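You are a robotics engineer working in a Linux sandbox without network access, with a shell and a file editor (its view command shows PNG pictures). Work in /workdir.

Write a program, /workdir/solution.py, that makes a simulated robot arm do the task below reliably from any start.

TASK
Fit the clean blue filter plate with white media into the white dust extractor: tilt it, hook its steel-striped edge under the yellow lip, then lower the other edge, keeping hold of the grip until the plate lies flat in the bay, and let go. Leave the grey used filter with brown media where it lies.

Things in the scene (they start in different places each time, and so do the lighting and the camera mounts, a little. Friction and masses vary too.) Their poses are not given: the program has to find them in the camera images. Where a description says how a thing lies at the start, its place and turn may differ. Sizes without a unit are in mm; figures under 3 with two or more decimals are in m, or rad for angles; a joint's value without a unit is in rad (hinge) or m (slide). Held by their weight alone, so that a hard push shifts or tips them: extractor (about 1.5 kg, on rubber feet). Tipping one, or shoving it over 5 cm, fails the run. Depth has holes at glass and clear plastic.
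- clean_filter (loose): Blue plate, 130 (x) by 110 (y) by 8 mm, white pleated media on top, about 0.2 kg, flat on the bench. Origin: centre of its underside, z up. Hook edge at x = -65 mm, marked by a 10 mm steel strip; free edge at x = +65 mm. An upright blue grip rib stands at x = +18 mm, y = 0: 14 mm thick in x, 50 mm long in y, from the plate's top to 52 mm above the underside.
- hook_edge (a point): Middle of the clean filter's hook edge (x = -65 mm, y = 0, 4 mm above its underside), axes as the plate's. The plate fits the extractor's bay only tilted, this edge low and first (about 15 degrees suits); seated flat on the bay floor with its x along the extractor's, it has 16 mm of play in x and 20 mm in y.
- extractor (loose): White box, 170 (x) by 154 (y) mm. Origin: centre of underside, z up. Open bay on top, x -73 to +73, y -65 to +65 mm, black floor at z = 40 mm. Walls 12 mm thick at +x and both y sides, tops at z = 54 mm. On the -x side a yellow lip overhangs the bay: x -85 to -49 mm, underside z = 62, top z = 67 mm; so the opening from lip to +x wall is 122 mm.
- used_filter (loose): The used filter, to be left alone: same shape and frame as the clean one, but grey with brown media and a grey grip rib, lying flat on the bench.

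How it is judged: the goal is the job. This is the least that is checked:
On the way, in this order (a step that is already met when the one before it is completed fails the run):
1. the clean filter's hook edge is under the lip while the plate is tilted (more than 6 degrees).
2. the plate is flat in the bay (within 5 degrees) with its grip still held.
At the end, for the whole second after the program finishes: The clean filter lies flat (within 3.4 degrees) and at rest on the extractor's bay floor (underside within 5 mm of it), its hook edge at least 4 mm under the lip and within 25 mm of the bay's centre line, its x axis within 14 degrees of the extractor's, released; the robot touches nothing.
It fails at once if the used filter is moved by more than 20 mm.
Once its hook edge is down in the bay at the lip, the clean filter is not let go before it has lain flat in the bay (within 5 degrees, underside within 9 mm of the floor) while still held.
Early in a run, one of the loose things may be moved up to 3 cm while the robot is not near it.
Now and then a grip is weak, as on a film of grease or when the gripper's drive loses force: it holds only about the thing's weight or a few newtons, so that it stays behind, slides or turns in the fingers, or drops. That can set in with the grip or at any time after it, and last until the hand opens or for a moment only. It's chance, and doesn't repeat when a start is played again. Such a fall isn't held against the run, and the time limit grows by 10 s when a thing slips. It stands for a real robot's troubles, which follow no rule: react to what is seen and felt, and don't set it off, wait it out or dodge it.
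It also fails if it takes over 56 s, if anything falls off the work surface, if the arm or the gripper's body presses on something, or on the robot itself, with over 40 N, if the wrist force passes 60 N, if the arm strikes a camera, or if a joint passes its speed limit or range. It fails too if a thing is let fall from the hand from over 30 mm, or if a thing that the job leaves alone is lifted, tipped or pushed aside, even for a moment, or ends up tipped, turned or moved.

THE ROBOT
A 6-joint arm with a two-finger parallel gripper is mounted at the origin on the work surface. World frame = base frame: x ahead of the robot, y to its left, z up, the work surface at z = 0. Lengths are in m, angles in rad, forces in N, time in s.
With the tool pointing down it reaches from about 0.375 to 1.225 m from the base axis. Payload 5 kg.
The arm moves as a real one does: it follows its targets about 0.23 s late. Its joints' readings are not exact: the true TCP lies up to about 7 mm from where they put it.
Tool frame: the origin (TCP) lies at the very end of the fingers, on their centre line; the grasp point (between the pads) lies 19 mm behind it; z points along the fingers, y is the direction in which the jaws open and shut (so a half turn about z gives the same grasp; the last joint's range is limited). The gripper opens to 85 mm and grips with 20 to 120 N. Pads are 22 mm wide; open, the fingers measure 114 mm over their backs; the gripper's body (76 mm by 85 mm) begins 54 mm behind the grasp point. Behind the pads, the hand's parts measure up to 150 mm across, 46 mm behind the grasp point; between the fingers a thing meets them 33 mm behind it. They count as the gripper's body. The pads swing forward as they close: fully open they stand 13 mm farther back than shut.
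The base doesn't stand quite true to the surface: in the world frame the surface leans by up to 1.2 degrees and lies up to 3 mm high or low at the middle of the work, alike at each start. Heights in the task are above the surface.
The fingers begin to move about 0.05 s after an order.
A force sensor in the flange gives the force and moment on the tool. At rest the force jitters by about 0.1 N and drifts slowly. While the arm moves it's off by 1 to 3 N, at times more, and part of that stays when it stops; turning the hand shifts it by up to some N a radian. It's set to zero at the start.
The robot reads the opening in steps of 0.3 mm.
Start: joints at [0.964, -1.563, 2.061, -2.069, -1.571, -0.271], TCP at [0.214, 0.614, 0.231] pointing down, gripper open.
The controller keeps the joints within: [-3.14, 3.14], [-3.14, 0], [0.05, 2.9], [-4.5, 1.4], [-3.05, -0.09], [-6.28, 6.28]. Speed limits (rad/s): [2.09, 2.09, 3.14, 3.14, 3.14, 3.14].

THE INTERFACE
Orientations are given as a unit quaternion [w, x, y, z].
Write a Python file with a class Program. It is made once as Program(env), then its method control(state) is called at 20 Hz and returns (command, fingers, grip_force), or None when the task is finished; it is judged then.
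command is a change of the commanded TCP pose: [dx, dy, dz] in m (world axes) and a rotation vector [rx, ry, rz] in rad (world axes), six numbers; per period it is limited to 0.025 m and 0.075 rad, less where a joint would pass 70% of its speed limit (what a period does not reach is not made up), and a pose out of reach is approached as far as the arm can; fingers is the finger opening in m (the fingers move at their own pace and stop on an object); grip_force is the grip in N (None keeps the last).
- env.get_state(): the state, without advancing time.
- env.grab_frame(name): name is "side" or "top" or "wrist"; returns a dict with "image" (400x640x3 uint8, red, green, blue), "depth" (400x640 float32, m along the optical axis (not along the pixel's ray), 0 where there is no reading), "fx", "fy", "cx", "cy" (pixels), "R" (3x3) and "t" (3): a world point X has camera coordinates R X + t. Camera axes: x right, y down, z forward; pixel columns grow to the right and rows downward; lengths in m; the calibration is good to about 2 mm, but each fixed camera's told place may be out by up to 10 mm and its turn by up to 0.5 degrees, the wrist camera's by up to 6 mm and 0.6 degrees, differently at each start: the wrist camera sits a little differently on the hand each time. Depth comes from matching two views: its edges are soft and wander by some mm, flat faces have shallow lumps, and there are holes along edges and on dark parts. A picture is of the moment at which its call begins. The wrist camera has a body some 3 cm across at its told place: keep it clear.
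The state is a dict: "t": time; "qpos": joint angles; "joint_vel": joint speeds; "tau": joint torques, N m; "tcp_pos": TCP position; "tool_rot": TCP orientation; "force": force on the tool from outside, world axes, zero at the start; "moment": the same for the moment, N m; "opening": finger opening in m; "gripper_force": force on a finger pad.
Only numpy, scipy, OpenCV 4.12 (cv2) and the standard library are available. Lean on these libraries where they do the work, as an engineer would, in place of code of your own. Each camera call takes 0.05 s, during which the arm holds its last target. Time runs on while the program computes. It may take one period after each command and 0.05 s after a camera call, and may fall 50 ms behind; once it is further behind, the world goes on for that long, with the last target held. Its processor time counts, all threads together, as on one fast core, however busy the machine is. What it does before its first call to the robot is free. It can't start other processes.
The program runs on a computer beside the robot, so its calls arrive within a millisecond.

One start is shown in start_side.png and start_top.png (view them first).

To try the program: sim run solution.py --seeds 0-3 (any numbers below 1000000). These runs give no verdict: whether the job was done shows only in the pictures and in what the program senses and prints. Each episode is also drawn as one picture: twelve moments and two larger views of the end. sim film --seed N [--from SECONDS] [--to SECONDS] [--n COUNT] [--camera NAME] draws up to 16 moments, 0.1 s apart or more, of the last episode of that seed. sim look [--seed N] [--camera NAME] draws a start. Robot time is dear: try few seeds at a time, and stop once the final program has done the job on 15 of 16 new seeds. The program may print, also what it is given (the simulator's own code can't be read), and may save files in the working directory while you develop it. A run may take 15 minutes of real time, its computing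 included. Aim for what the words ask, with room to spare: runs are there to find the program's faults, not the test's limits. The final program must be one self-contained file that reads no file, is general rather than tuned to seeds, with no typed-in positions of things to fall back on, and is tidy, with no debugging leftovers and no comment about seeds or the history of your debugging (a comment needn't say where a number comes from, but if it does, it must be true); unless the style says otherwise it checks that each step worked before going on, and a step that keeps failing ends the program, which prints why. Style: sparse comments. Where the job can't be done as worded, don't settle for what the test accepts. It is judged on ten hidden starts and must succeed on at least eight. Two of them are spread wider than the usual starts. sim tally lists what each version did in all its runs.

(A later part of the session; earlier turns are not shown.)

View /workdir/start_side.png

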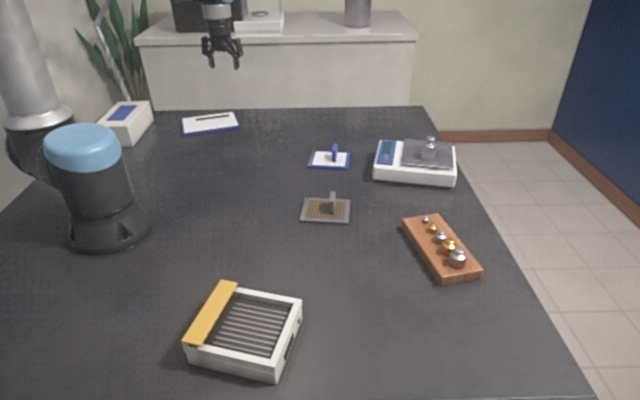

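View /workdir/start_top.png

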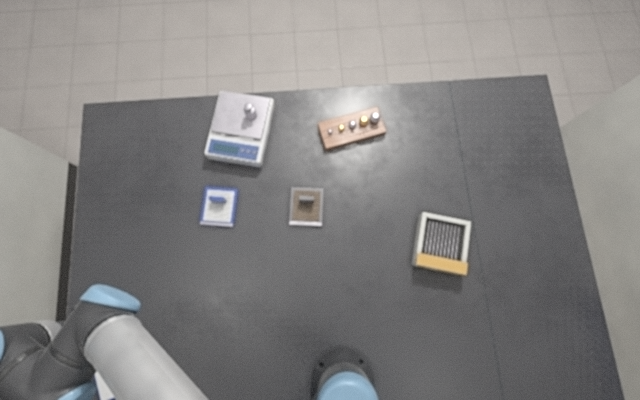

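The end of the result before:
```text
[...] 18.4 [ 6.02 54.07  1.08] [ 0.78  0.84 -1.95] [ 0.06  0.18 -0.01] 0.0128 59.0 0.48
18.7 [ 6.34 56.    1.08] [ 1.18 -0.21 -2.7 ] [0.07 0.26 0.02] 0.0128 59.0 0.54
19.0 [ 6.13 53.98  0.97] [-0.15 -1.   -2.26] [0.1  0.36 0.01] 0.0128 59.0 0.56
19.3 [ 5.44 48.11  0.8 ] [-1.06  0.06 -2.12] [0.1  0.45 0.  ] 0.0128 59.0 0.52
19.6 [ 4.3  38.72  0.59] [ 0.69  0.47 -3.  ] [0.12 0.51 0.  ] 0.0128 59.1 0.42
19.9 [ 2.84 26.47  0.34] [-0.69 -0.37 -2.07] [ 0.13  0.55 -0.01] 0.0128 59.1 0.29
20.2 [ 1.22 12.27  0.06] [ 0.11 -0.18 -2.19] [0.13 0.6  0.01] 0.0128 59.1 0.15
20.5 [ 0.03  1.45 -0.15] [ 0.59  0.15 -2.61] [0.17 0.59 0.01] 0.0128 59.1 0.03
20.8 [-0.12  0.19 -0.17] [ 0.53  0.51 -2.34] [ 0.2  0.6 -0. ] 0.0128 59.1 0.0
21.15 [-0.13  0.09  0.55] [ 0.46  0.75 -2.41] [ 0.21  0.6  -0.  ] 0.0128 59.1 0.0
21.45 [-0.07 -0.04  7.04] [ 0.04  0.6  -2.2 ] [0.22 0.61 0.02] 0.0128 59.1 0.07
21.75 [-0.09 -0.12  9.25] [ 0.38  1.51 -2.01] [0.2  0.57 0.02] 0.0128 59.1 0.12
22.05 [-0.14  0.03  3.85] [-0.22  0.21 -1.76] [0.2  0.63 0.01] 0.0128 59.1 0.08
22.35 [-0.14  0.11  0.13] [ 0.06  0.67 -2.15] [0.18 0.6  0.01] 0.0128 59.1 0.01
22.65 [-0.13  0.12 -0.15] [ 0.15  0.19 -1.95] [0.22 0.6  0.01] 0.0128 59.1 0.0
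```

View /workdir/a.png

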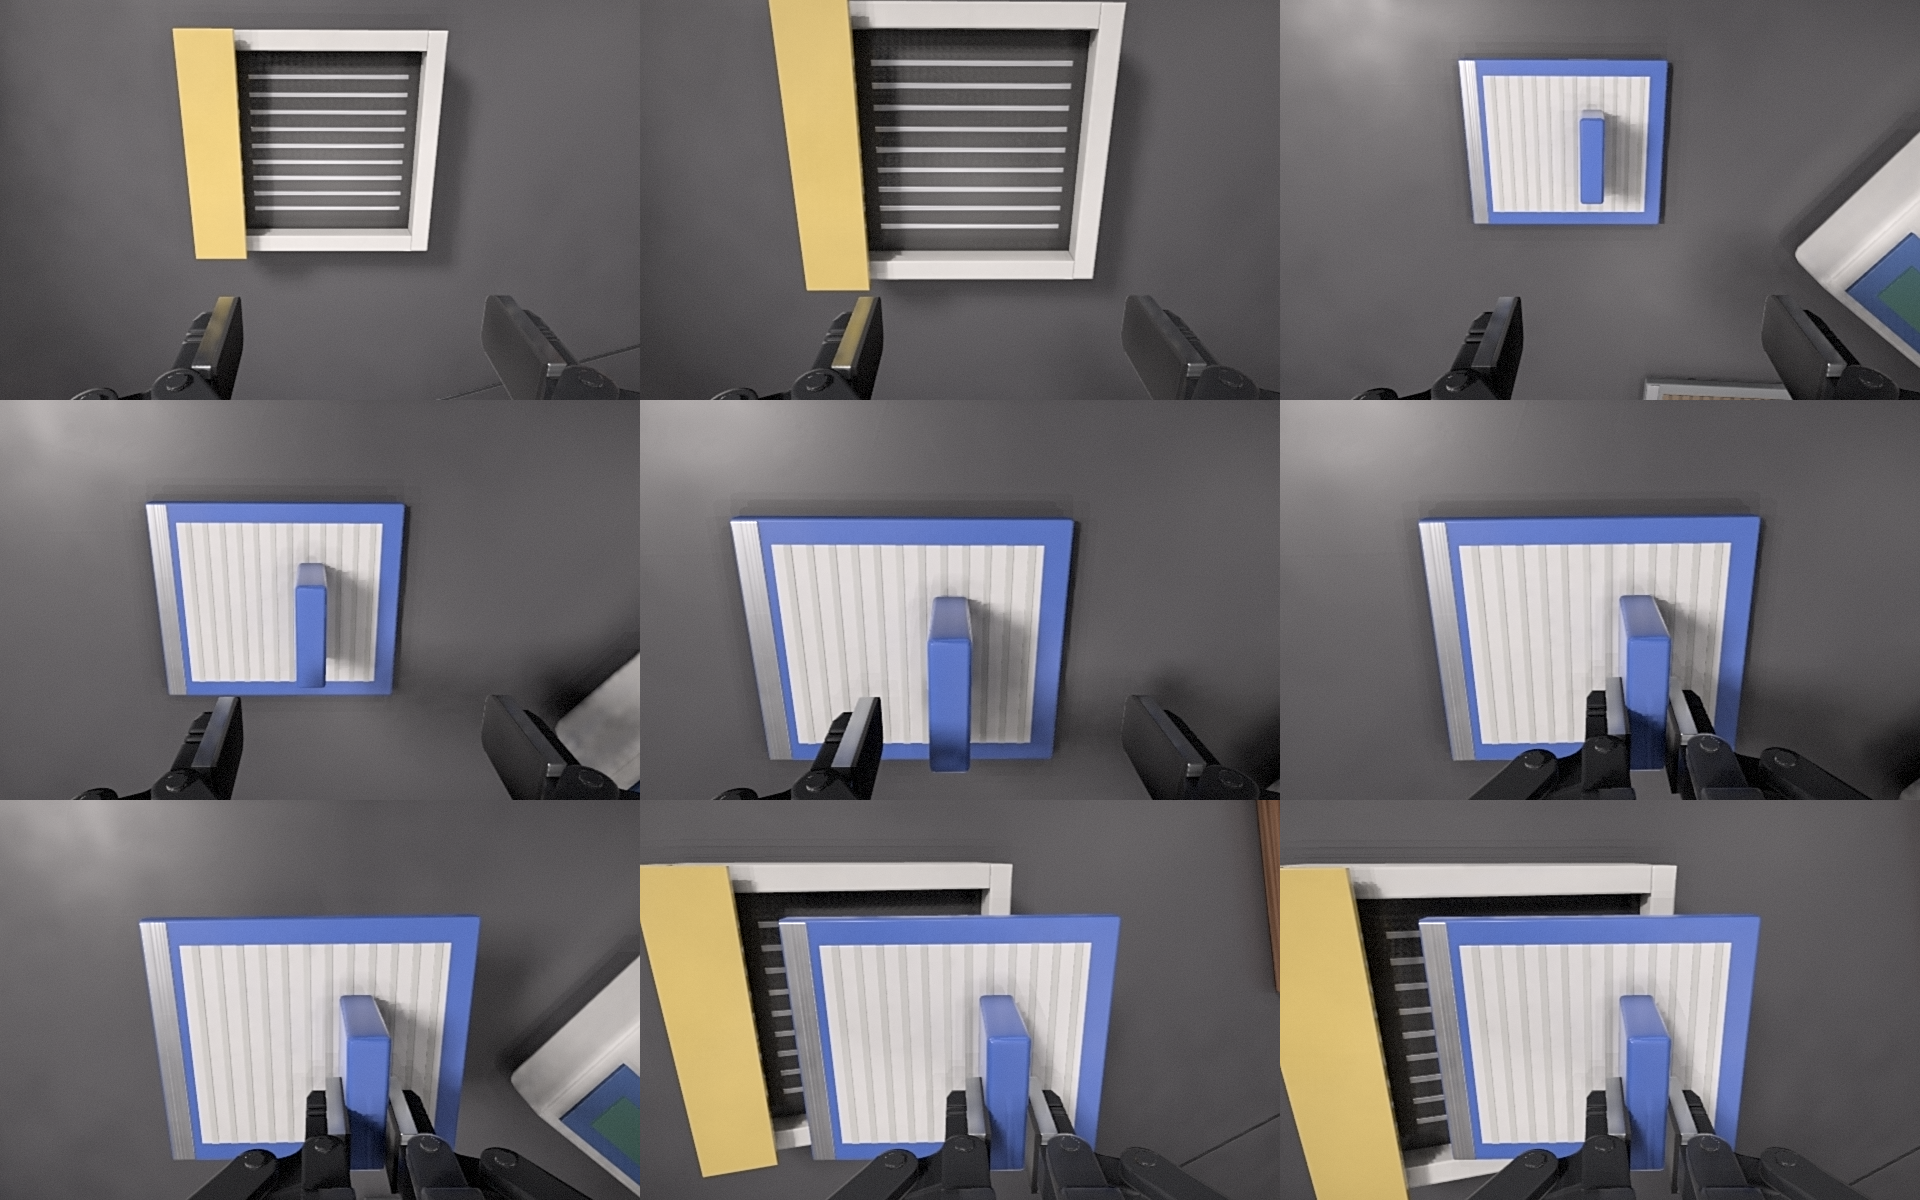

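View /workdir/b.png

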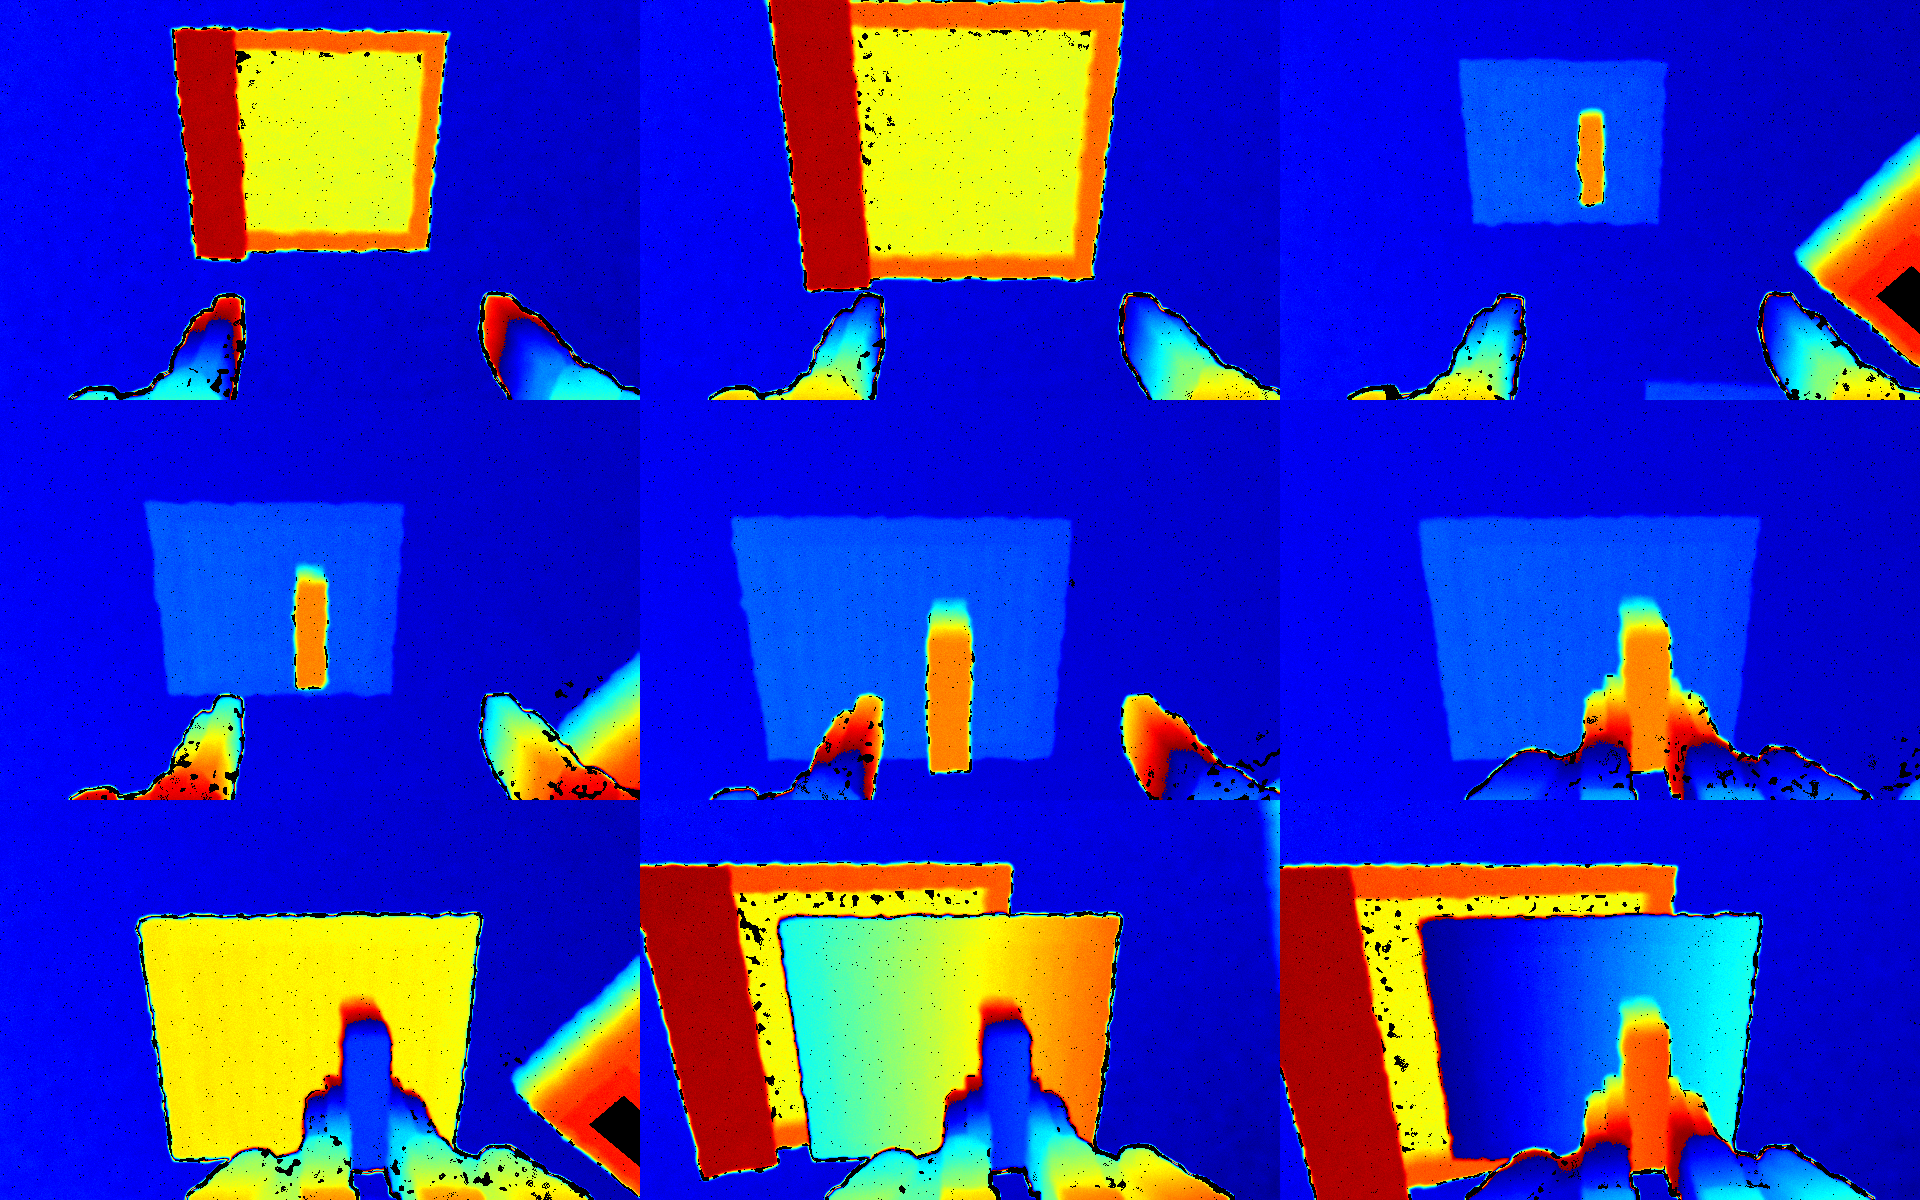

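```bash
cd /workdir; cat > solution.py <<'E'
"""Fit the clean filter plate into the dust extractor.

The fixed cameras give rough places. The wrist camera then measures the plate and the
lip in one picture, so that its mounting error cancels. Poses are 4x4 matrices, in m.
"""
import cv2
import numpy as np
from scipy.optimize import least_squares
from scipy.spatial import cKDTree
from scipy.spatial.transform import Rotation

PLATE_X, PLATE_Y, PLATE_TOP, STRIP = 0.065, 0.055, 0.008, 0.010
RIB_X, RIB_TOP = 0.018, 0.052
FLOOR, BOX_Y = 0.040, 0.077
LIP_BACK, LIP_EDGE, LIP_UNDER, LIP_TOP = -0.085, -0.049, 0.062, 0.067

# Outline edges as (axis, outward sign, coordinate).
PLATE_EDGES = [(0, 1, PLATE_X), (1, 1, PLATE_Y), (1, -1, -PLATE_Y)]
LIP_EDGES = [(0, 1, LIP_EDGE), (0, -1, LIP_BACK), (1, 1, BOX_Y), (1, -1, -BOX_Y)]

DT = 0.05
TILT = np.radians(15)
GRIP_FORCE = 80.0
JAWS_OPEN = 0.050
SWEEP = 0.12
MIN_REACH = 0.39
ATTEMPTS = 4


def pose(xyz=(0, 0, 0), rotvec=(0, 0, 0)):
    T = np.eye(4)
    T[:3, :3] = Rotation.from_rotvec(rotvec).as_matrix()
    T[:3, 3] = xyz
    return T


def pose_on_plane(origin, normal, heading=(1, 0, 0)):
    y = np.cross(normal, heading)
    y /= np.linalg.norm(y)
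    T = pose(origin)
    T[:3, :3] = np.column_stack([np.cross(y, normal), y, normal])
    return T


def inv(T):
    return np.linalg.inv(T)


def local(T, points):
    return (points - T[:3, 3].astype(points.dtype)) @ T[:3, :3].astype(points.dtype)


def rotvec(T):
    return Rotation.from_matrix(T[:3, :3]).as_rotvec()


def gap(A, B):
    """Distance and angle between two poses."""
    D = inv(A) @ B
    return np.linalg.norm(D[:3, 3]), np.linalg.norm(rotvec(D))


def yaw(T):
    return np.arctan2(T[1, 0], T[0, 0])


def lean(T):
    return np.arccos(np.clip(T[2, 2], -1, 1))


def wrap(angle):
    return (angle + np.pi) % (2 * np.pi) - np.pi


def raised(T, dz):
    return pose((0, 0, dz)) @ T


def arc(a, b, u, bulge=0.0):
    """Points at fractions u of a path from a to b that swings round the robot's base."""
    start = np.arctan2(a[1], a[0])
    angle = start + u * wrap(np.arctan2(b[1], b[0]) - start)
    r = (1 - u) * np.hypot(*a[:2]) + u * np.hypot(*b[:2]) + bulge * np.sin(np.pi * u)
    return np.column_stack([r * np.cos(angle), r * np.sin(angle), (1 - u) * a[2] + u * b[2]])


HOOK = pose((-PLATE_X, 0, PLATE_TOP / 2))
GRASP = pose_on_plane((RIB_X, 0, 0.020), np.array([0, 0, -1.0]), (0, 1, 0))


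def hook_at(x, z, tilt):
    """The plate's pose in the extractor's frame, given by its hook edge."""
    return pose((x, 0, z), (0, -tilt, 0)) @ inv(HOOK)


HOVER = hook_at(LIP_EDGE + 0.014, LIP_TOP + 0.035, TILT)
ENTRY = hook_at(LIP_EDGE + 0.012, LIP_TOP + 0.003, TILT)
DIPPED = hook_at(LIP_EDGE + 0.011, FLOOR + 0.0095, TILT)
HOOKED = hook_at(-PLATE_X + 0.001, FLOOR + 0.008, TILT)
LOWERED = hook_at(-PLATE_X, FLOOR + 0.008, TILT / 2)
LEVEL = hook_at(-PLATE_X, FLOOR + 0.007, 0)
SEATED = pose((0, 0, FLOOR))


class Setback(Exception):
    """A step did not work."""


def grow(mask, size):
    return cv2.dilate(mask.astype(np.uint8), np.ones((size, size), np.uint8)) > 0


def despeckle(mask):
    return cv2.medianBlur(mask.astype(np.uint8), 5) > 0


def blobs(mask, min_pixels):
    """The connected parts of a mask, largest first."""
    _, labels, stats, _ = cv2.connectedComponentsWithStats(grow(mask, 5).astype(np.uint8))
    for i in 1 + np.argsort(-stats[1:, cv2.CC_STAT_AREA])[:12]:
        blob = mask & (labels == i)
        if np.count_nonzero(blob) >= min_pixels:
            yield blob


def thin(points, count):
    return points[::max(1, len(points) // count)].astype(float)


def fit_plane(points, tolerance):
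    """The dominant, roughly level plane of the points, as a pose with z up."""
    points = thin(points, 1500)
    a, b, c = points[np.random.default_rng(0).integers(len(points), size=(3, 100))]
    normals = np.cross(b - a, c - a)
    normals /= np.linalg.norm(normals, axis=1, keepdims=True) + 1e-15
    near = abs(points @ normals.T - (a * normals).sum(1)) < tolerance
    inliers = near[:, np.argmax(near.sum(0) * (abs(normals[:, 2]) > 0.6))]
    for _ in range(3):
        centre = points[inliers].mean(0)
        normal = np.linalg.svd(points[inliers] - centre, full_matrices=False)[2][-1]
        inliers = abs((points - centre) @ normal) < tolerance
    return pose_on_plane(centre, normal * np.sign(normal[2]))


def rectangle(plane, points):
    """The points' bounding rectangle in each of its four turns: (pose, length, width)."""
    centre, size, angle = cv2.minAreaRect(points[:, :2].astype(np.float32))
    return [(plane @ pose((*centre, 0), (0, 0, np.radians(angle + 90 * k))),
             size[k % 2], size[1 - k % 2]) for k in range(4)]


class View:
    """One camera picture, with its world points and colour masks."""

    def __init__(self, frame):
        depth = frame["depth"]
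        v, u = np.indices(depth.shape, dtype=np.float32)
        rays = np.dstack([(u - float(frame["cx"])) / float(frame["fx"]),
                          (v - float(frame["cy"])) / float(frame["fy"]), np.ones_like(u)])
        self.eye = -frame["R"].T @ frame["t"]
        self.rays = cv2.transform(rays, frame["R"].T)
        self.points = self.rays * depth[..., None] + self.eye.astype(np.float32)
        self.valid = depth > 0
        hsv = cv2.cvtColor(frame["image"], cv2.COLOR_RGB2HSV)
        self.blue = cv2.inRange(hsv, (104, 55, 50), (128, 255, 255)) > 0
        self.yellow = cv2.inRange(hsv, (14, 55, 70), (35, 255, 255)) > 0

    def coordinates(self, T):
        """The x, y and z of every pixel in the frame T; NaN where there is no depth."""
        points = cv2.transform(self.points, inv(T)[:3])
        points[~self.valid] = np.nan
        return cv2.split(points)

    def on_plane(self, T, pixels, z=0.0):
        """Where the pixels' rays meet the plane at height z of the frame T, in that frame."""
        eye, rays = local(T, self.eye), self.rays[pixels] @ T[:3, :3]
        return eye + rays * ((z - eye[2]) / rays[:, 2:])

    def bench(self):
        return fit_plane(self.points[self.valid & (abs(self.points[..., 2]) < 0.04)], 0.005)

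    def plate_from_outline(self, plane, outline, slack):
        """The plate whose top lies in the plane; the rib's offset tells which way it faces."""
        options = rectangle(plane, self.on_plane(plane, outline))
        blue = self.points[self.blue & self.valid]
        x, y, z = local(options[0][0], blue).T
        rib = blue[(np.hypot(x, y) < 0.05) & (abs(z - (RIB_TOP - PLATE_TOP)) < slack)]
        if len(rib) < 8:
            return None
        T, length, width = max(options, key=lambda option: local(option[0], rib.mean(0))[0])
        if abs(width - 2 * PLATE_Y) > slack or not 0.095 < length < 2 * PLATE_X + slack:
            return None
        return T @ pose((length / 2 - PLATE_X, 0, -PLATE_TOP))

    def rough_plate(self, bench):
        _, _, z = self.coordinates(bench)
        for blob in blobs(self.blue & (z > -0.01) & (z < 0.13), 50):
            height = np.percentile(z[blob], 35)
            plane = bench @ pose((0, 0, height if height > 0.02 else PLATE_TOP))
            plate = self.plate_from_outline(plane, blob & (z < height + 0.02), 0.02)
            if plate is not None:
                return plate
        return None

    def rough_extractor(self, bench):
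        _, _, z = self.coordinates(bench)
        body = self.points[(z > FLOOR - 0.012) & (z < LIP_UNDER)]

        def bay_points(option):
            x, y, _ = local(option[0], body).T
            return np.count_nonzero((abs(x - 0.08) < 0.05) & (abs(y) < 0.06))

        for blob in blobs(self.yellow & grow(abs(z - LIP_TOP) < 0.01, 5), 100):
            options = [o for o in rectangle(bench, self.on_plane(bench, blob, LIP_TOP))
                       if abs(o[1] - (LIP_EDGE - LIP_BACK)) < 0.02 and abs(o[2] - 2 * BOX_Y) < 0.02]
            best = max(options, key=bay_points, default=None)
            if best is not None and bay_points(best) > np.count_nonzero(blob) / 2:
                return best[0] @ pose((-(LIP_BACK + LIP_EDGE) / 2, 0, 0))
        return None

    def fit_edges(self, T, mask, hidden, edges, bottom, top, reach):
        """Slide and turn T in its plane until a slab's edges lie on the mask's outline."""
        image = mask.astype(np.uint8)
        rim = mask & grow(~mask, 3) & ~hidden
        v, u = np.array(np.nonzero(rim[5:-5, 5:-5])) + 5
        soft = cv2.GaussianBlur(image.astype(np.float32), (0, 0), 2)
        here = self.on_plane(T, (v, u), top)
        along = ((self.on_plane(T, (v, u + 1), top) - here) * (soft[v + 1, u] - soft[v - 1, u])[:, None]
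                 - (self.on_plane(T, (v + 1, u), top) - here) * (soft[v, u + 1] - soft[v, u - 1])[:, None])
        outward = np.cross((0, 0, 1), along)
        outward /= np.linalg.norm(outward, axis=1, keepdims=True) + 1e-15
        eye, seen = local(T, self.eye), []
        for axis, sign, place in edges:
            on = (sign * outward[:, axis] > 0.9) & (abs(here[:, axis] - place) < reach)
            if np.count_nonzero(on) >= 20:
                # Where the camera sees the slab's side, the outline is its lower edge.
                z = bottom if sign * (eye[axis] - place) > 0 else top
                seen.append((axis, place, self.on_plane(T, (v[on], u[on]), z)))
        if {axis for axis, _, _ in seen} != {0, 1}:
            return None

        def shift(p):
            return pose((p[0], p[1], 0), (0, 0, p[2]))

        def misfit(p):
            S = shift(p)
            return np.concatenate([local(S, points)[:, axis] - place for axis, place, points in seen])

        fit = least_squares(misfit, np.zeros(3), loss="soft_l1", f_scale=0.001)
        return T @ shift(fit.x) if np.percentile(abs(fit.fun), 70) < 0.002 else None

    def plate(self, near, radius=0.11):
        """The plate's full pose from close by, whether it is held or lies askew."""
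        x, y, z = self.coordinates(near)
        blue = despeckle(self.blue)
        for blob in blobs(blue & (x * x + y * y + z * z < radius ** 2), 1000):
            plane = fit_plane(self.points[blob], 0.0015)
            _, _, z = self.coordinates(plane)
            outline = blue & grow(despeckle(blob & (abs(z) < 0.003)), 9)
            hidden = grow(z > 0.008, 11)
            if np.count_nonzero(outline & ~hidden) < 500:
                continue
            T = self.plate_from_outline(plane, outline & ~hidden, 0.008)
            if T is not None:
                T = self.fit_edges(T, outline, hidden, PLATE_EDGES, 0, PLATE_TOP, 0.006)
            if T is not None:
                return T
        return None

    def extractor(self, near):
        """The extractor's pose from close by; part of the lip may be hidden."""
        x, y, z = self.coordinates(near)
        around = (abs(x - (LIP_BACK + LIP_EDGE) / 2) < 0.07) & (abs(y) < BOX_Y + 0.05)
        yellow = despeckle(self.yellow)
        lip = next(blobs(yellow & around & (abs(z - LIP_TOP) < 0.03), 1500), None)
        if lip is None:
            return None
        height = np.median(z[lip])
        outline = yellow & grow(despeckle(lip & (abs(z - height) < 0.004)), 17)
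        hidden = grow(despeckle(z > height + 0.008), 21)
        return self.fit_edges(near @ pose((0, 0, height - LIP_TOP)), outline, hidden,
                              LIP_EDGES, LIP_UNDER, LIP_TOP, 0.06)


class Program:
    def __init__(self, env):
        cv2.setNumThreads(1)
        self.env = env
        self.state = self.target = self.home = None
        self.bench = self.plate = self.box = self.clutter = None
        self.in_hand = self.first_hold = None
        self.fingers = 0.085
        self.steps = self.run()

    def control(self, state):
        self.state = state
        command = next(self.steps, None)
        return None if command is None else (command, self.fingers, GRIP_FORCE)

    def say(self, text):
        print(f"{self.state['t']:5.1f} s: {text}")

    # Motion

    def tool(self):
        turn = Rotation.from_quat(np.roll(self.state["tool_rot"], -1))
        return pose(self.state["tcp_pos"], turn.as_rotvec())

    def step_to(self, T):
        command = np.r_[T[:3, 3] - self.target[:3, 3], rotvec(T @ inv(self.target))]
        self.target = T
        return command

    def wait(self, seconds):
        for _ in range(round(seconds / DT)):
            yield np.zeros(6)

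    def halt(self):
        """Take the target back to where the arm is now."""
        here = self.tool()
        for _ in range(6):
            distance, angle = gap(self.target, here)
            share = 1 / max(1, distance / 0.015, angle / 0.05)
            D = inv(self.target) @ here
            yield self.step_to(self.target @ pose(share * D[:3, 3], share * rotvec(D)))

    def move(self, goal, speed=0.35, spin=1.3, bulge=0.0, max_force=20.0):
        """Go smoothly to the goal and come to rest; stop on a collision or a lost plate."""
        start, rest_force = self.target, self.state["force"].copy()
        a, b = start[:3, 3], goal[:3, 3]
        turn = wrap(yaw(goal) - yaw(start))
        swing = wrap(np.arctan2(b[1], b[0]) - np.arctan2(a[1], a[0]))
        last_joint = self.state["qpos"][5] + swing - turn
        if abs(last_joint) > 6.0:
            turn += 2 * np.pi * np.sign(last_joint)
        tip = rotvec(inv(start) @ pose(rotvec=(0, 0, -turn)) @ goal)
        length = np.linalg.norm(np.diff(arc(a, b, np.linspace(0, 1, 20), bulge), axis=0), axis=1).sum()
        angle = max(np.hypot(turn, np.linalg.norm(tip)), 0.7 * abs(swing - turn))
        seconds = max(np.pi / 2 * max(length / speed, angle / spin), 2 * np.sqrt(length), 0.2)
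        u = (1 - np.cos(np.linspace(0, np.pi, int(seconds / DT) + 2)[1:])) / 2
        u = np.r_[u, np.ones(8)]
        for share, point in zip(u, arc(a, b, u, bulge)):
            T = pose(rotvec=(0, 0, share * turn)) @ start @ pose(rotvec=share * tip)
            T[:3, 3] = point
            yield self.step_to(T)
            force = np.linalg.norm(self.state["force"] - rest_force)
            if force > max_force:
                yield from self.halt()
                raise Setback(f"met something with {force:.0f} N")
            if self.in_hand is not None and not self.holding():
                self.plate = self.tool() @ self.in_hand
                self.in_hand = None
                yield from self.halt()
                raise Setback("the plate slipped out of the fingers")
        if gap(self.tool(), goal)[0] > 0.002 or gap(self.tool(), goal)[1] > 0.01:
            yield from self.wait(0.3)
            self.target = self.tool()

    def move_plate(self, goal, **limits):
        yield from self.move(goal @ inv(self.in_hand), **limits)

    def touch_down(self, travel):
        """Lower the held plate slowly until it bears on something."""
        rest_force = self.state["force"][2]
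        step = 0.005 * DT
        for _ in range(int(travel / step)):
            yield self.step_to(raised(self.target, -step))
            if self.state["force"][2] - rest_force > 3.5:
                break
        yield from self.halt()

    def holding(self):
        return 0.008 < self.state["opening"] < 0.022

    def let_go(self):
        self.in_hand, self.fingers = None, JAWS_OPEN
        for _ in range(30):
            yield np.zeros(6)
            if self.state["opening"] > JAWS_OPEN - 0.005:
                return
        raise Setback("the fingers did not open")

    # Looking

    def look(self, camera):
        self.state = self.env.get_state()
        return View(self.env.grab_frame(camera))

    def survey(self):
        """Find the bench, the plate and the extractor with the fixed cameras."""
        plate = box = None
        for camera in ("top", "side"):
            view = self.look(camera)
            bench = view.bench()
            plate = view.rough_plate(bench) if plate is None else plate
            box = view.rough_extractor(bench) if box is None else box
            if camera == "top":
                _, _, z = view.coordinates(bench)
                self.bench, things = bench, view.points[despeckle((z > 0.02) & (z < 0.2))]
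            if plate is not None and box is not None:
                x, y, _ = local(box, things).T
                others = (np.maximum(abs(x), abs(y)) > 0.1) & (np.hypot(*local(plate, things).T[:2]) > 0.06)
                self.plate, self.box, self.clutter = plate, box, things[others]
                return
        raise Setback(f"cannot see the {'clean filter' if plate is None else 'extractor'}")

    def check_hold(self):
        """Measure how the plate sits in the hand; returns the picture."""
        view = self.look("wrist")
        plate = view.plate(self.tool() @ self.in_hand)
        if plate is None:
            raise Setback("cannot see the plate in the hand")
        self.plate, self.in_hand = plate, inv(self.tool()) @ plate
        return view

    def slippage(self):
        """How far the fingertips have slid and turned on the rib since they closed."""
        return gap(inv(self.first_hold), inv(self.in_hand))

    def check_fit(self):
        """Measure the held plate and the lip; returns the plate's pose in the extractor."""
        box = self.check_hold().extractor(self.box)
        if box is not None:
            self.box = box
        return inv(self.box) @ self.plate

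    def under_lip(self, depth):
        hook = inv(self.box) @ self.plate @ HOOK
        x, y, z = hook[:3, 3]
        return (LIP_BACK < x < LIP_EDGE - depth and abs(y) < 0.02
                and FLOOR - 0.005 < z < LIP_UNDER and abs(yaw(hook)) < 0.25)

    def seated(self):
        fit = inv(self.box) @ self.plate
        return self.under_lip(0.006) and abs(fit[2, 3] - FLOOR) < 0.003 and lean(fit) < np.radians(2.5)

    # The job

    def find_plate(self):
        """Bring the wrist camera over the plate and measure it."""
        self.fingers = JAWS_OPEN
        for height in (0.12, 0.22):
            x, y, _ = local(self.bench, self.plate[:3, 3])
            spot = self.bench @ pose((x, y, 0), (0, 0, yaw(self.plate)))
            by_box = gap(spot, self.box)[0] < 0.16
            yield from self.move(spot @ pose((0, -0.01, height + by_box * FLOOR)) @ GRASP)
            plate = self.look("wrist").plate(spot, 0.2)
            if plate is not None:
                self.plate = plate
                return
        self.plate = None
        raise Setback("the wrist camera cannot find the plate")

    def pick(self):
        yield from self.find_plate()
        if lean(self.plate) > np.radians(40):
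            raise Setback("the plate lies too steeply to be gripped")
        for _ in range(3):
            aim = self.plate
            yield from self.move(aim @ pose((0, 0, 0.05)) @ GRASP)
            plate = self.look("wrist").plate(aim, 0.14)
            if plate is None:
                raise Setback("lost sight of the plate")
            self.plate = plate
            if gap(aim, plate)[0] < 0.006 and gap(aim, plate)[1] < 0.08:
                break
        else:
            raise Setback("the plate does not lie still")
        yield from self.move(self.plate @ GRASP, speed=0.1, max_force=10)
        self.fingers = 0.0
        for _ in range(25):
            yield np.zeros(6)
            if self.state["gripper_force"] > GRIP_FORCE / 2:
                break
        yield from self.wait(0.15)
        if not self.holding():
            raise Setback("the fingers missed the rib")
        self.in_hand = inv(self.tool()) @ self.plate
        self.check_hold()
        self.first_hold = self.in_hand

    def route(self, goal):
        """The detour that passes over the fewest things, and the highest thing along it."""
        a, b, u = self.target[:3, 3], goal[:3, 3], np.linspace(0, 1, 25)
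        tree = cKDTree(self.clutter[:, :2])

        def cost(bulge):
            path = arc(a, b, u, bulge)[:, :2]
            if bulge and np.hypot(*path[3:-3].T).min() < MIN_REACH:
                return np.inf
            overlap = np.maximum(0, 1 - tree.query(path)[0] / (1.5 * SWEEP))
            return np.linalg.norm(np.diff(path, axis=0), axis=1) @ (1 + 8 * overlap[1:])

        bulge = min(0.02 * np.arange(-10, 11), key=cost)
        below = cKDTree(arc(a, b, u, bulge)[:, :2]).query(self.clutter[:, :2])[0] < SWEEP + 0.02
        return bulge, local(self.bench, self.clutter[below])[:, 2].max(initial=LIP_TOP)

    def carry(self):
        """Lift the plate and bring it, tilted, over the bay."""
        view = self.look("top")
        box = view.rough_extractor(self.bench)
        if box is not None:
            self.box = box
        bulge, tallest = self.route(self.box @ HOVER @ GRASP)
        lowest = local(self.bench, self.plate[:3, 3])[2] - PLATE_X * np.sin(lean(self.plate))
        yield from self.move(raised(self.target, max(0.02, tallest + 0.03 - lowest)), speed=0.2)
        self.check_hold()
        slid, turned = self.slippage()
        if slid > 0.005 or turned > np.radians(5):
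            raise Setback(f"the plate slid {slid * 1000:.0f} mm in the fingers as it was lifted")
        yield from self.move_plate(raised(self.box @ HOVER, tallest - LIP_TOP), bulge=bulge)
        for offset in ((0.025, 0, 0.02), (0.03, -0.02, 0.08), None):
            box = self.check_hold().extractor(self.box)
            if box is not None:
                self.box = box
                return
            if offset:
                yield from self.move_plate(self.box @ pose(offset) @ HOVER)
        raise Setback("the wrist camera cannot find the lip")

    def guide(self, waypoint, speed):
        """Move the plate to a pose in the extractor's frame and see that it got there."""
        for _ in range(3):
            slid, turned = self.slippage()
            if turned > np.radians(20):
                raise Setback(f"the plate turned {np.degrees(turned):.0f} degrees in the fingers")
            yield from self.move_plate(self.box @ waypoint, speed=speed, spin=0.5, max_force=10)
            distance, angle = gap(self.check_fit() @ HOOK, waypoint @ HOOK)
            if distance < 0.0035 and angle < np.radians(2.5):
                return
        raise Setback(f"the plate stays {distance * 1000:.0f} mm, {np.degrees(angle):.0f} degrees off its path")

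    def fit(self):
        if self.plate is None:
            yield from self.move(self.home)
            self.survey()
        yield from self.pick()
        if not self.under_lip(-0.003):
            yield from self.carry()
            if np.hypot(*(inv(self.box) @ self.plate - HOVER)[:2, 3]) > 0.01:
                yield from self.guide(HOVER, 0.15)
            yield from self.guide(ENTRY, 0.1)
            yield from self.guide(DIPPED, 0.06)
        yield from self.guide(HOOKED, 0.05)
        yield from self.guide(LOWERED, 0.05)
        yield from self.guide(LEVEL, 0.03)
        yield from self.touch_down(0.007)
        self.check_fit()
        if not (self.seated() and self.holding()):
            raise Setback("the plate is not held flat in the bay")
        yield from self.let_go()
        yield from self.move(self.target @ pose((0, 0, -0.09)), speed=0.15)
        view = self.look("wrist")
        plate, box = view.plate(self.plate), view.extractor(self.box)
        if plate is None or box is None:
            raise Setback("cannot see the fitted plate")
        self.plate, self.box = plate, box
        if not self.seated():
            raise Setback("the plate did not stay seated")

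    def free_spot(self):
        """The nearest place on the bench with room for the plate."""
        offsets = np.mgrid[-0.3:0.3:31j, -0.3:0.3:31j].reshape(2, -1).T
        spots = self.plate[:2, 3] + offsets[np.argsort(np.hypot(*offsets.T))]
        reach = np.hypot(*spots.T)
        free = ((cKDTree(self.clutter[:, :2]).query(spots)[0] > 1.6 * SWEEP)
                & (np.hypot(*(spots - self.box[:2, 3]).T) > 0.1 + SWEEP)
                & (reach > MIN_REACH + 0.02) & (reach < np.hypot(*self.plate[:2, 3]) + 0.05))
        if not free.any():
            raise Setback("there is no room to set the plate down")
        x, y, _ = local(self.bench, np.r_[spots[free][0], 0])
        return self.bench @ pose((x, y, 0), (0, 0, yaw(self.plate)))

    def back_off(self):
        """Set the plate down if it is still held, then open the hand and raise it."""
        if self.in_hand is not None and self.holding():
            self.check_hold()
            if self.under_lip(-0.02):
                yield from self.move_plate(self.box @ DIPPED, speed=0.05, spin=0.5)
                yield from self.move_plate(self.box @ HOVER, speed=0.1)
            spot = self.free_spot()
            height = max(local(self.bench, self.plate[:3, 3])[2], LIP_TOP + 0.03)
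            yield from self.move_plate(raised(spot, height))
            view = self.check_hold()
            spot = raised(spot, -local(view.bench(), spot[:3, 3])[2])
            yield from self.move_plate(raised(spot, 0.004), speed=0.12)
            yield from self.touch_down(0.008)
            self.plate = spot
        yield from self.let_go()
        yield from self.move(self.target @ pose((0, 0, -0.05)))

    def run(self):
        self.target = self.home = self.tool()
        for attempt in range(ATTEMPTS):
            try:
                if attempt:
                    yield from self.back_off()
                yield from self.fit()
                self.say("the filter is fitted")
                return
            except Setback as setback:
                self.say(setback)
        self.say(f"giving up after {ATTEMPTS} attempts")
E
cat > t.py <<'E'
import pickle,glob,time
from solution import *
np.set_printoptions(precision=1,suppress=True,linewidth=200)
def s(T): return None if T is None else np.r_[T[:3,3]*1e3,Rotation.from_matrix(T[:3,:3]).as_euler('xyz',degrees=True)]
cv2.setNumThreads(1)
for k in sorted(glob.glob('d/s*.pkl')):
    st,fr=pickle.load(open(k,'rb'))
    for c in ('top','side'):
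        t=time.time();v=View(fr[c]);b=v.bench();print(k,c,s(v.rough_plate(b)),s(v.rough_extractor(b)),round(time.time()-t,3))
for k in (99466,33360):
    v=View(pickle.load(open(f'd/s{k}.pkl','rb'))[1]['top']);b=v.bench();P=v.rough_plate(b);B=v.rough_extractor(b)
    for n,(st,f) in pickle.load(open(f'd/e{k}.pkl','rb'))[0].items():
        t=time.time();v=View(f);T=pose(st['tcp_pos'],Rotation.from_quat(np.roll(st['tool_rot'],-1)).as_rotvec())
        p=v.plate(P if n[0]=='p' else T@inv(GRASP),.14);e=v.extractor(B)
        print(n,s(p),None if p is None else s(inv(p)@T@inv(GRASP)),s(e),round(time.time()-t,3),[local(v.bench(),q[:3,3])[2].round(4) for q in (p,e) if q is not None])
E
python3 t.py
```

```text
d/s12365.pkl top [521.4  93.    1.3  -0.9  -0.  166.6] [ 659.  -156.5   -1.9    0.9   -0.1   -4.9] 0.02
d/s12365.pkl side None [ 663.3 -152.8   -0.6    1.    -0.3   -6.2] 0.015
d/s14981.pkl top [ 392.   234.1   10.9   -0.6    1.  -133.1] [ 628.4 -189.2    3.3    1.2    0.1  -16.6] 0.013
d/s14981.pkl side None None 0.016
d/s33360.pkl top [597.  236.4   2.1   1.1  -0.2 -13.8] [ 508.4 -167.9   -6.2    1.1   -0.3   -9.8] 0.011
d/s33360.pkl side None [ 501.3 -171.    -3.1    1.1    0.2  -11.9] 0.012
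d/s34584.pkl top [551.2 -17.1  -5.5   0.9  -0.7  36.6] [ 543.  -243.8  -10.     1.1    0.2   -9.1] 0.01
d/s34584.pkl side None [ 545.  -244.7   -1.3    1.3    0.    -8.6] 0.013
d/s41894.pkl top [521.5 263.3  -5.4   1.2   0.3 -13.2] [635.1 -91.6 -13.2   1.2   0.4 -17.9] 0.011
d/s41894.pkl side None [ 633.9 -108.3    0.     1.1    0.6  -18.9] 0.016
d/s44505.pkl top [432.9 428.4   4.1   1.5  -0.3  14.1] [457.1 -98.6  -9.5   1.4  -0.4  18. ] 0.011
d/s44505.pkl side None [ 468.2 -111.    -9.3    1.    -0.2   18.8] 0.014
d/s69866.pkl top None [ 411.5 -202.6    8.3    0.8   -0.1    5.2] 0.013
d/s69866.pkl side None [ 416.9 -201.5   -9.8    0.6   -0.2    4.3] 0.014
d/s99466.pkl top [565.4 389.5   9.5   1.1   0.6 -27.7] [ 490.6 -178.    -2.5    1.1    0.4  -19.5] 0.011
d/s99466.pkl side None [ 479.4 -184.6   -4.2    1.1    0.8  -20.3] 0.018
e1 None None [ 482.5 -175.9   -4.6    1.1    0.4  -19.9] 0.019 [np.float64(0.001)]
e2 None None [ 482.6 -176.9   -4.4    1.1    0.4  -20. ] 0.014 [np.float64(0.001)]
p1 [556.2 407.1   5.8   0.9   1.4 -27.1] [ 16.2 -28.  122.5   0.1  -0.8   0.1] None 0.014 [np.float64(0.0001)]
p2 [555.9 406.9   6.    0.9   1.4 -27.1] [17.2 -7.5 62.4  0.1 -0.9  0.1] None 0.015 [np.float64(0.0001)]
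p3 [556.  406.7   6.2   0.9   1.3 -27.1] [17.9 -7.2  7.2  0.1 -0.8  0.1] None 0.016 [np.float64(0.0001)]
p4 [573.1 398.5   5.8   0.8   1.4 -26.4] [-1.  -7.6  7.3  0.2 -0.9 -0.6] None 0.016 [np.float64(0.0002)]
h1 [572.5 396.1 120.3   0.8   1.1 -26.5] [-0.8 -7.5  7.4  0.2 -0.6 -0.5] None 0.017 [np.float64(0.115)]
h2 [ 520.2 -187.1  105.1    0.8  -13.9  -19.4] [-0.8 -7.4  7.4  0.2 -0.6 -0.7] [ 482.4 -175.4   -3.8    1.1    0.4  -19.9] 0.024 [np.float64(0.1105), np.float64(0.0011)]
h3 [ 520.2 -186.3   75.2    0.8  -13.9  -19.8] [-0.7 -7.6  7.4  0.2 -0.6 -0.3] [ 482.8 -175.3   -3.7    1.1    0.4  -20. ] 0.024 [np.float64(0.0803), np.float64(0.0009)]
e1 None None [ 528.6 -155.7   -4.8    1.1   -0.3  -11.4] 0.014 [np.float64(0.0006)]
e2 None None [ 528.5 -155.7   -4.6    1.1   -0.2  -11.6] 0.014 [np.float64(0.0007)]
p1 [583.6 245.3   2.2   0.9   0.5 -13.8] [ 16.5 -23.8 122.7   0.2  -0.2   0.9] None 0.016 [np.float64(-0.0)]
p2 [583.  245.3   2.5   0.9   0.4 -13.8] [17.1 -3.6 62.5  0.2 -0.2  0.9] None 0.016 [np.float64(0.0001)]
p3 [582.6 245.4   2.6   1.    0.5 -13.8] [17.5 -3.3  7.4  0.1 -0.2  0.9] None 0.017 [np.float64(0.0001)]
p4 [597.8 242.    2.6   0.8   0.4 -12.3] [ 2.2 -3.7  7.4  0.3 -0.2 -0.6] None 0.018 [np.float64(0.0002)]
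h1 [597.2 239.6 117.1   0.9   0.3 -12.4] [ 2.4 -3.5  7.5  0.3 -0.  -0.5] None 0.018 [np.float64(0.115)]
h2 [ 536.9 -175.   104.6    0.8  -14.6  -10.8] [ 2.4 -3.6  7.5  0.2 -0.1 -0.6] [ 528.5 -152.7   -5.     1.1   -0.3  -11.4] 0.025 [np.float64(0.1109), np.float64(0.0009)]
h3 [ 536.9 -174.3   76.     1.2  -13.3  -10.8] [ 3.3 -4.1  7.1 -0.2 -1.5 -0.5] [ 528.3 -152.6   -5.1    1.1   -0.3  -11.3] 0.025 [np.float64(0.0824), np.float64(0.0008)]
```

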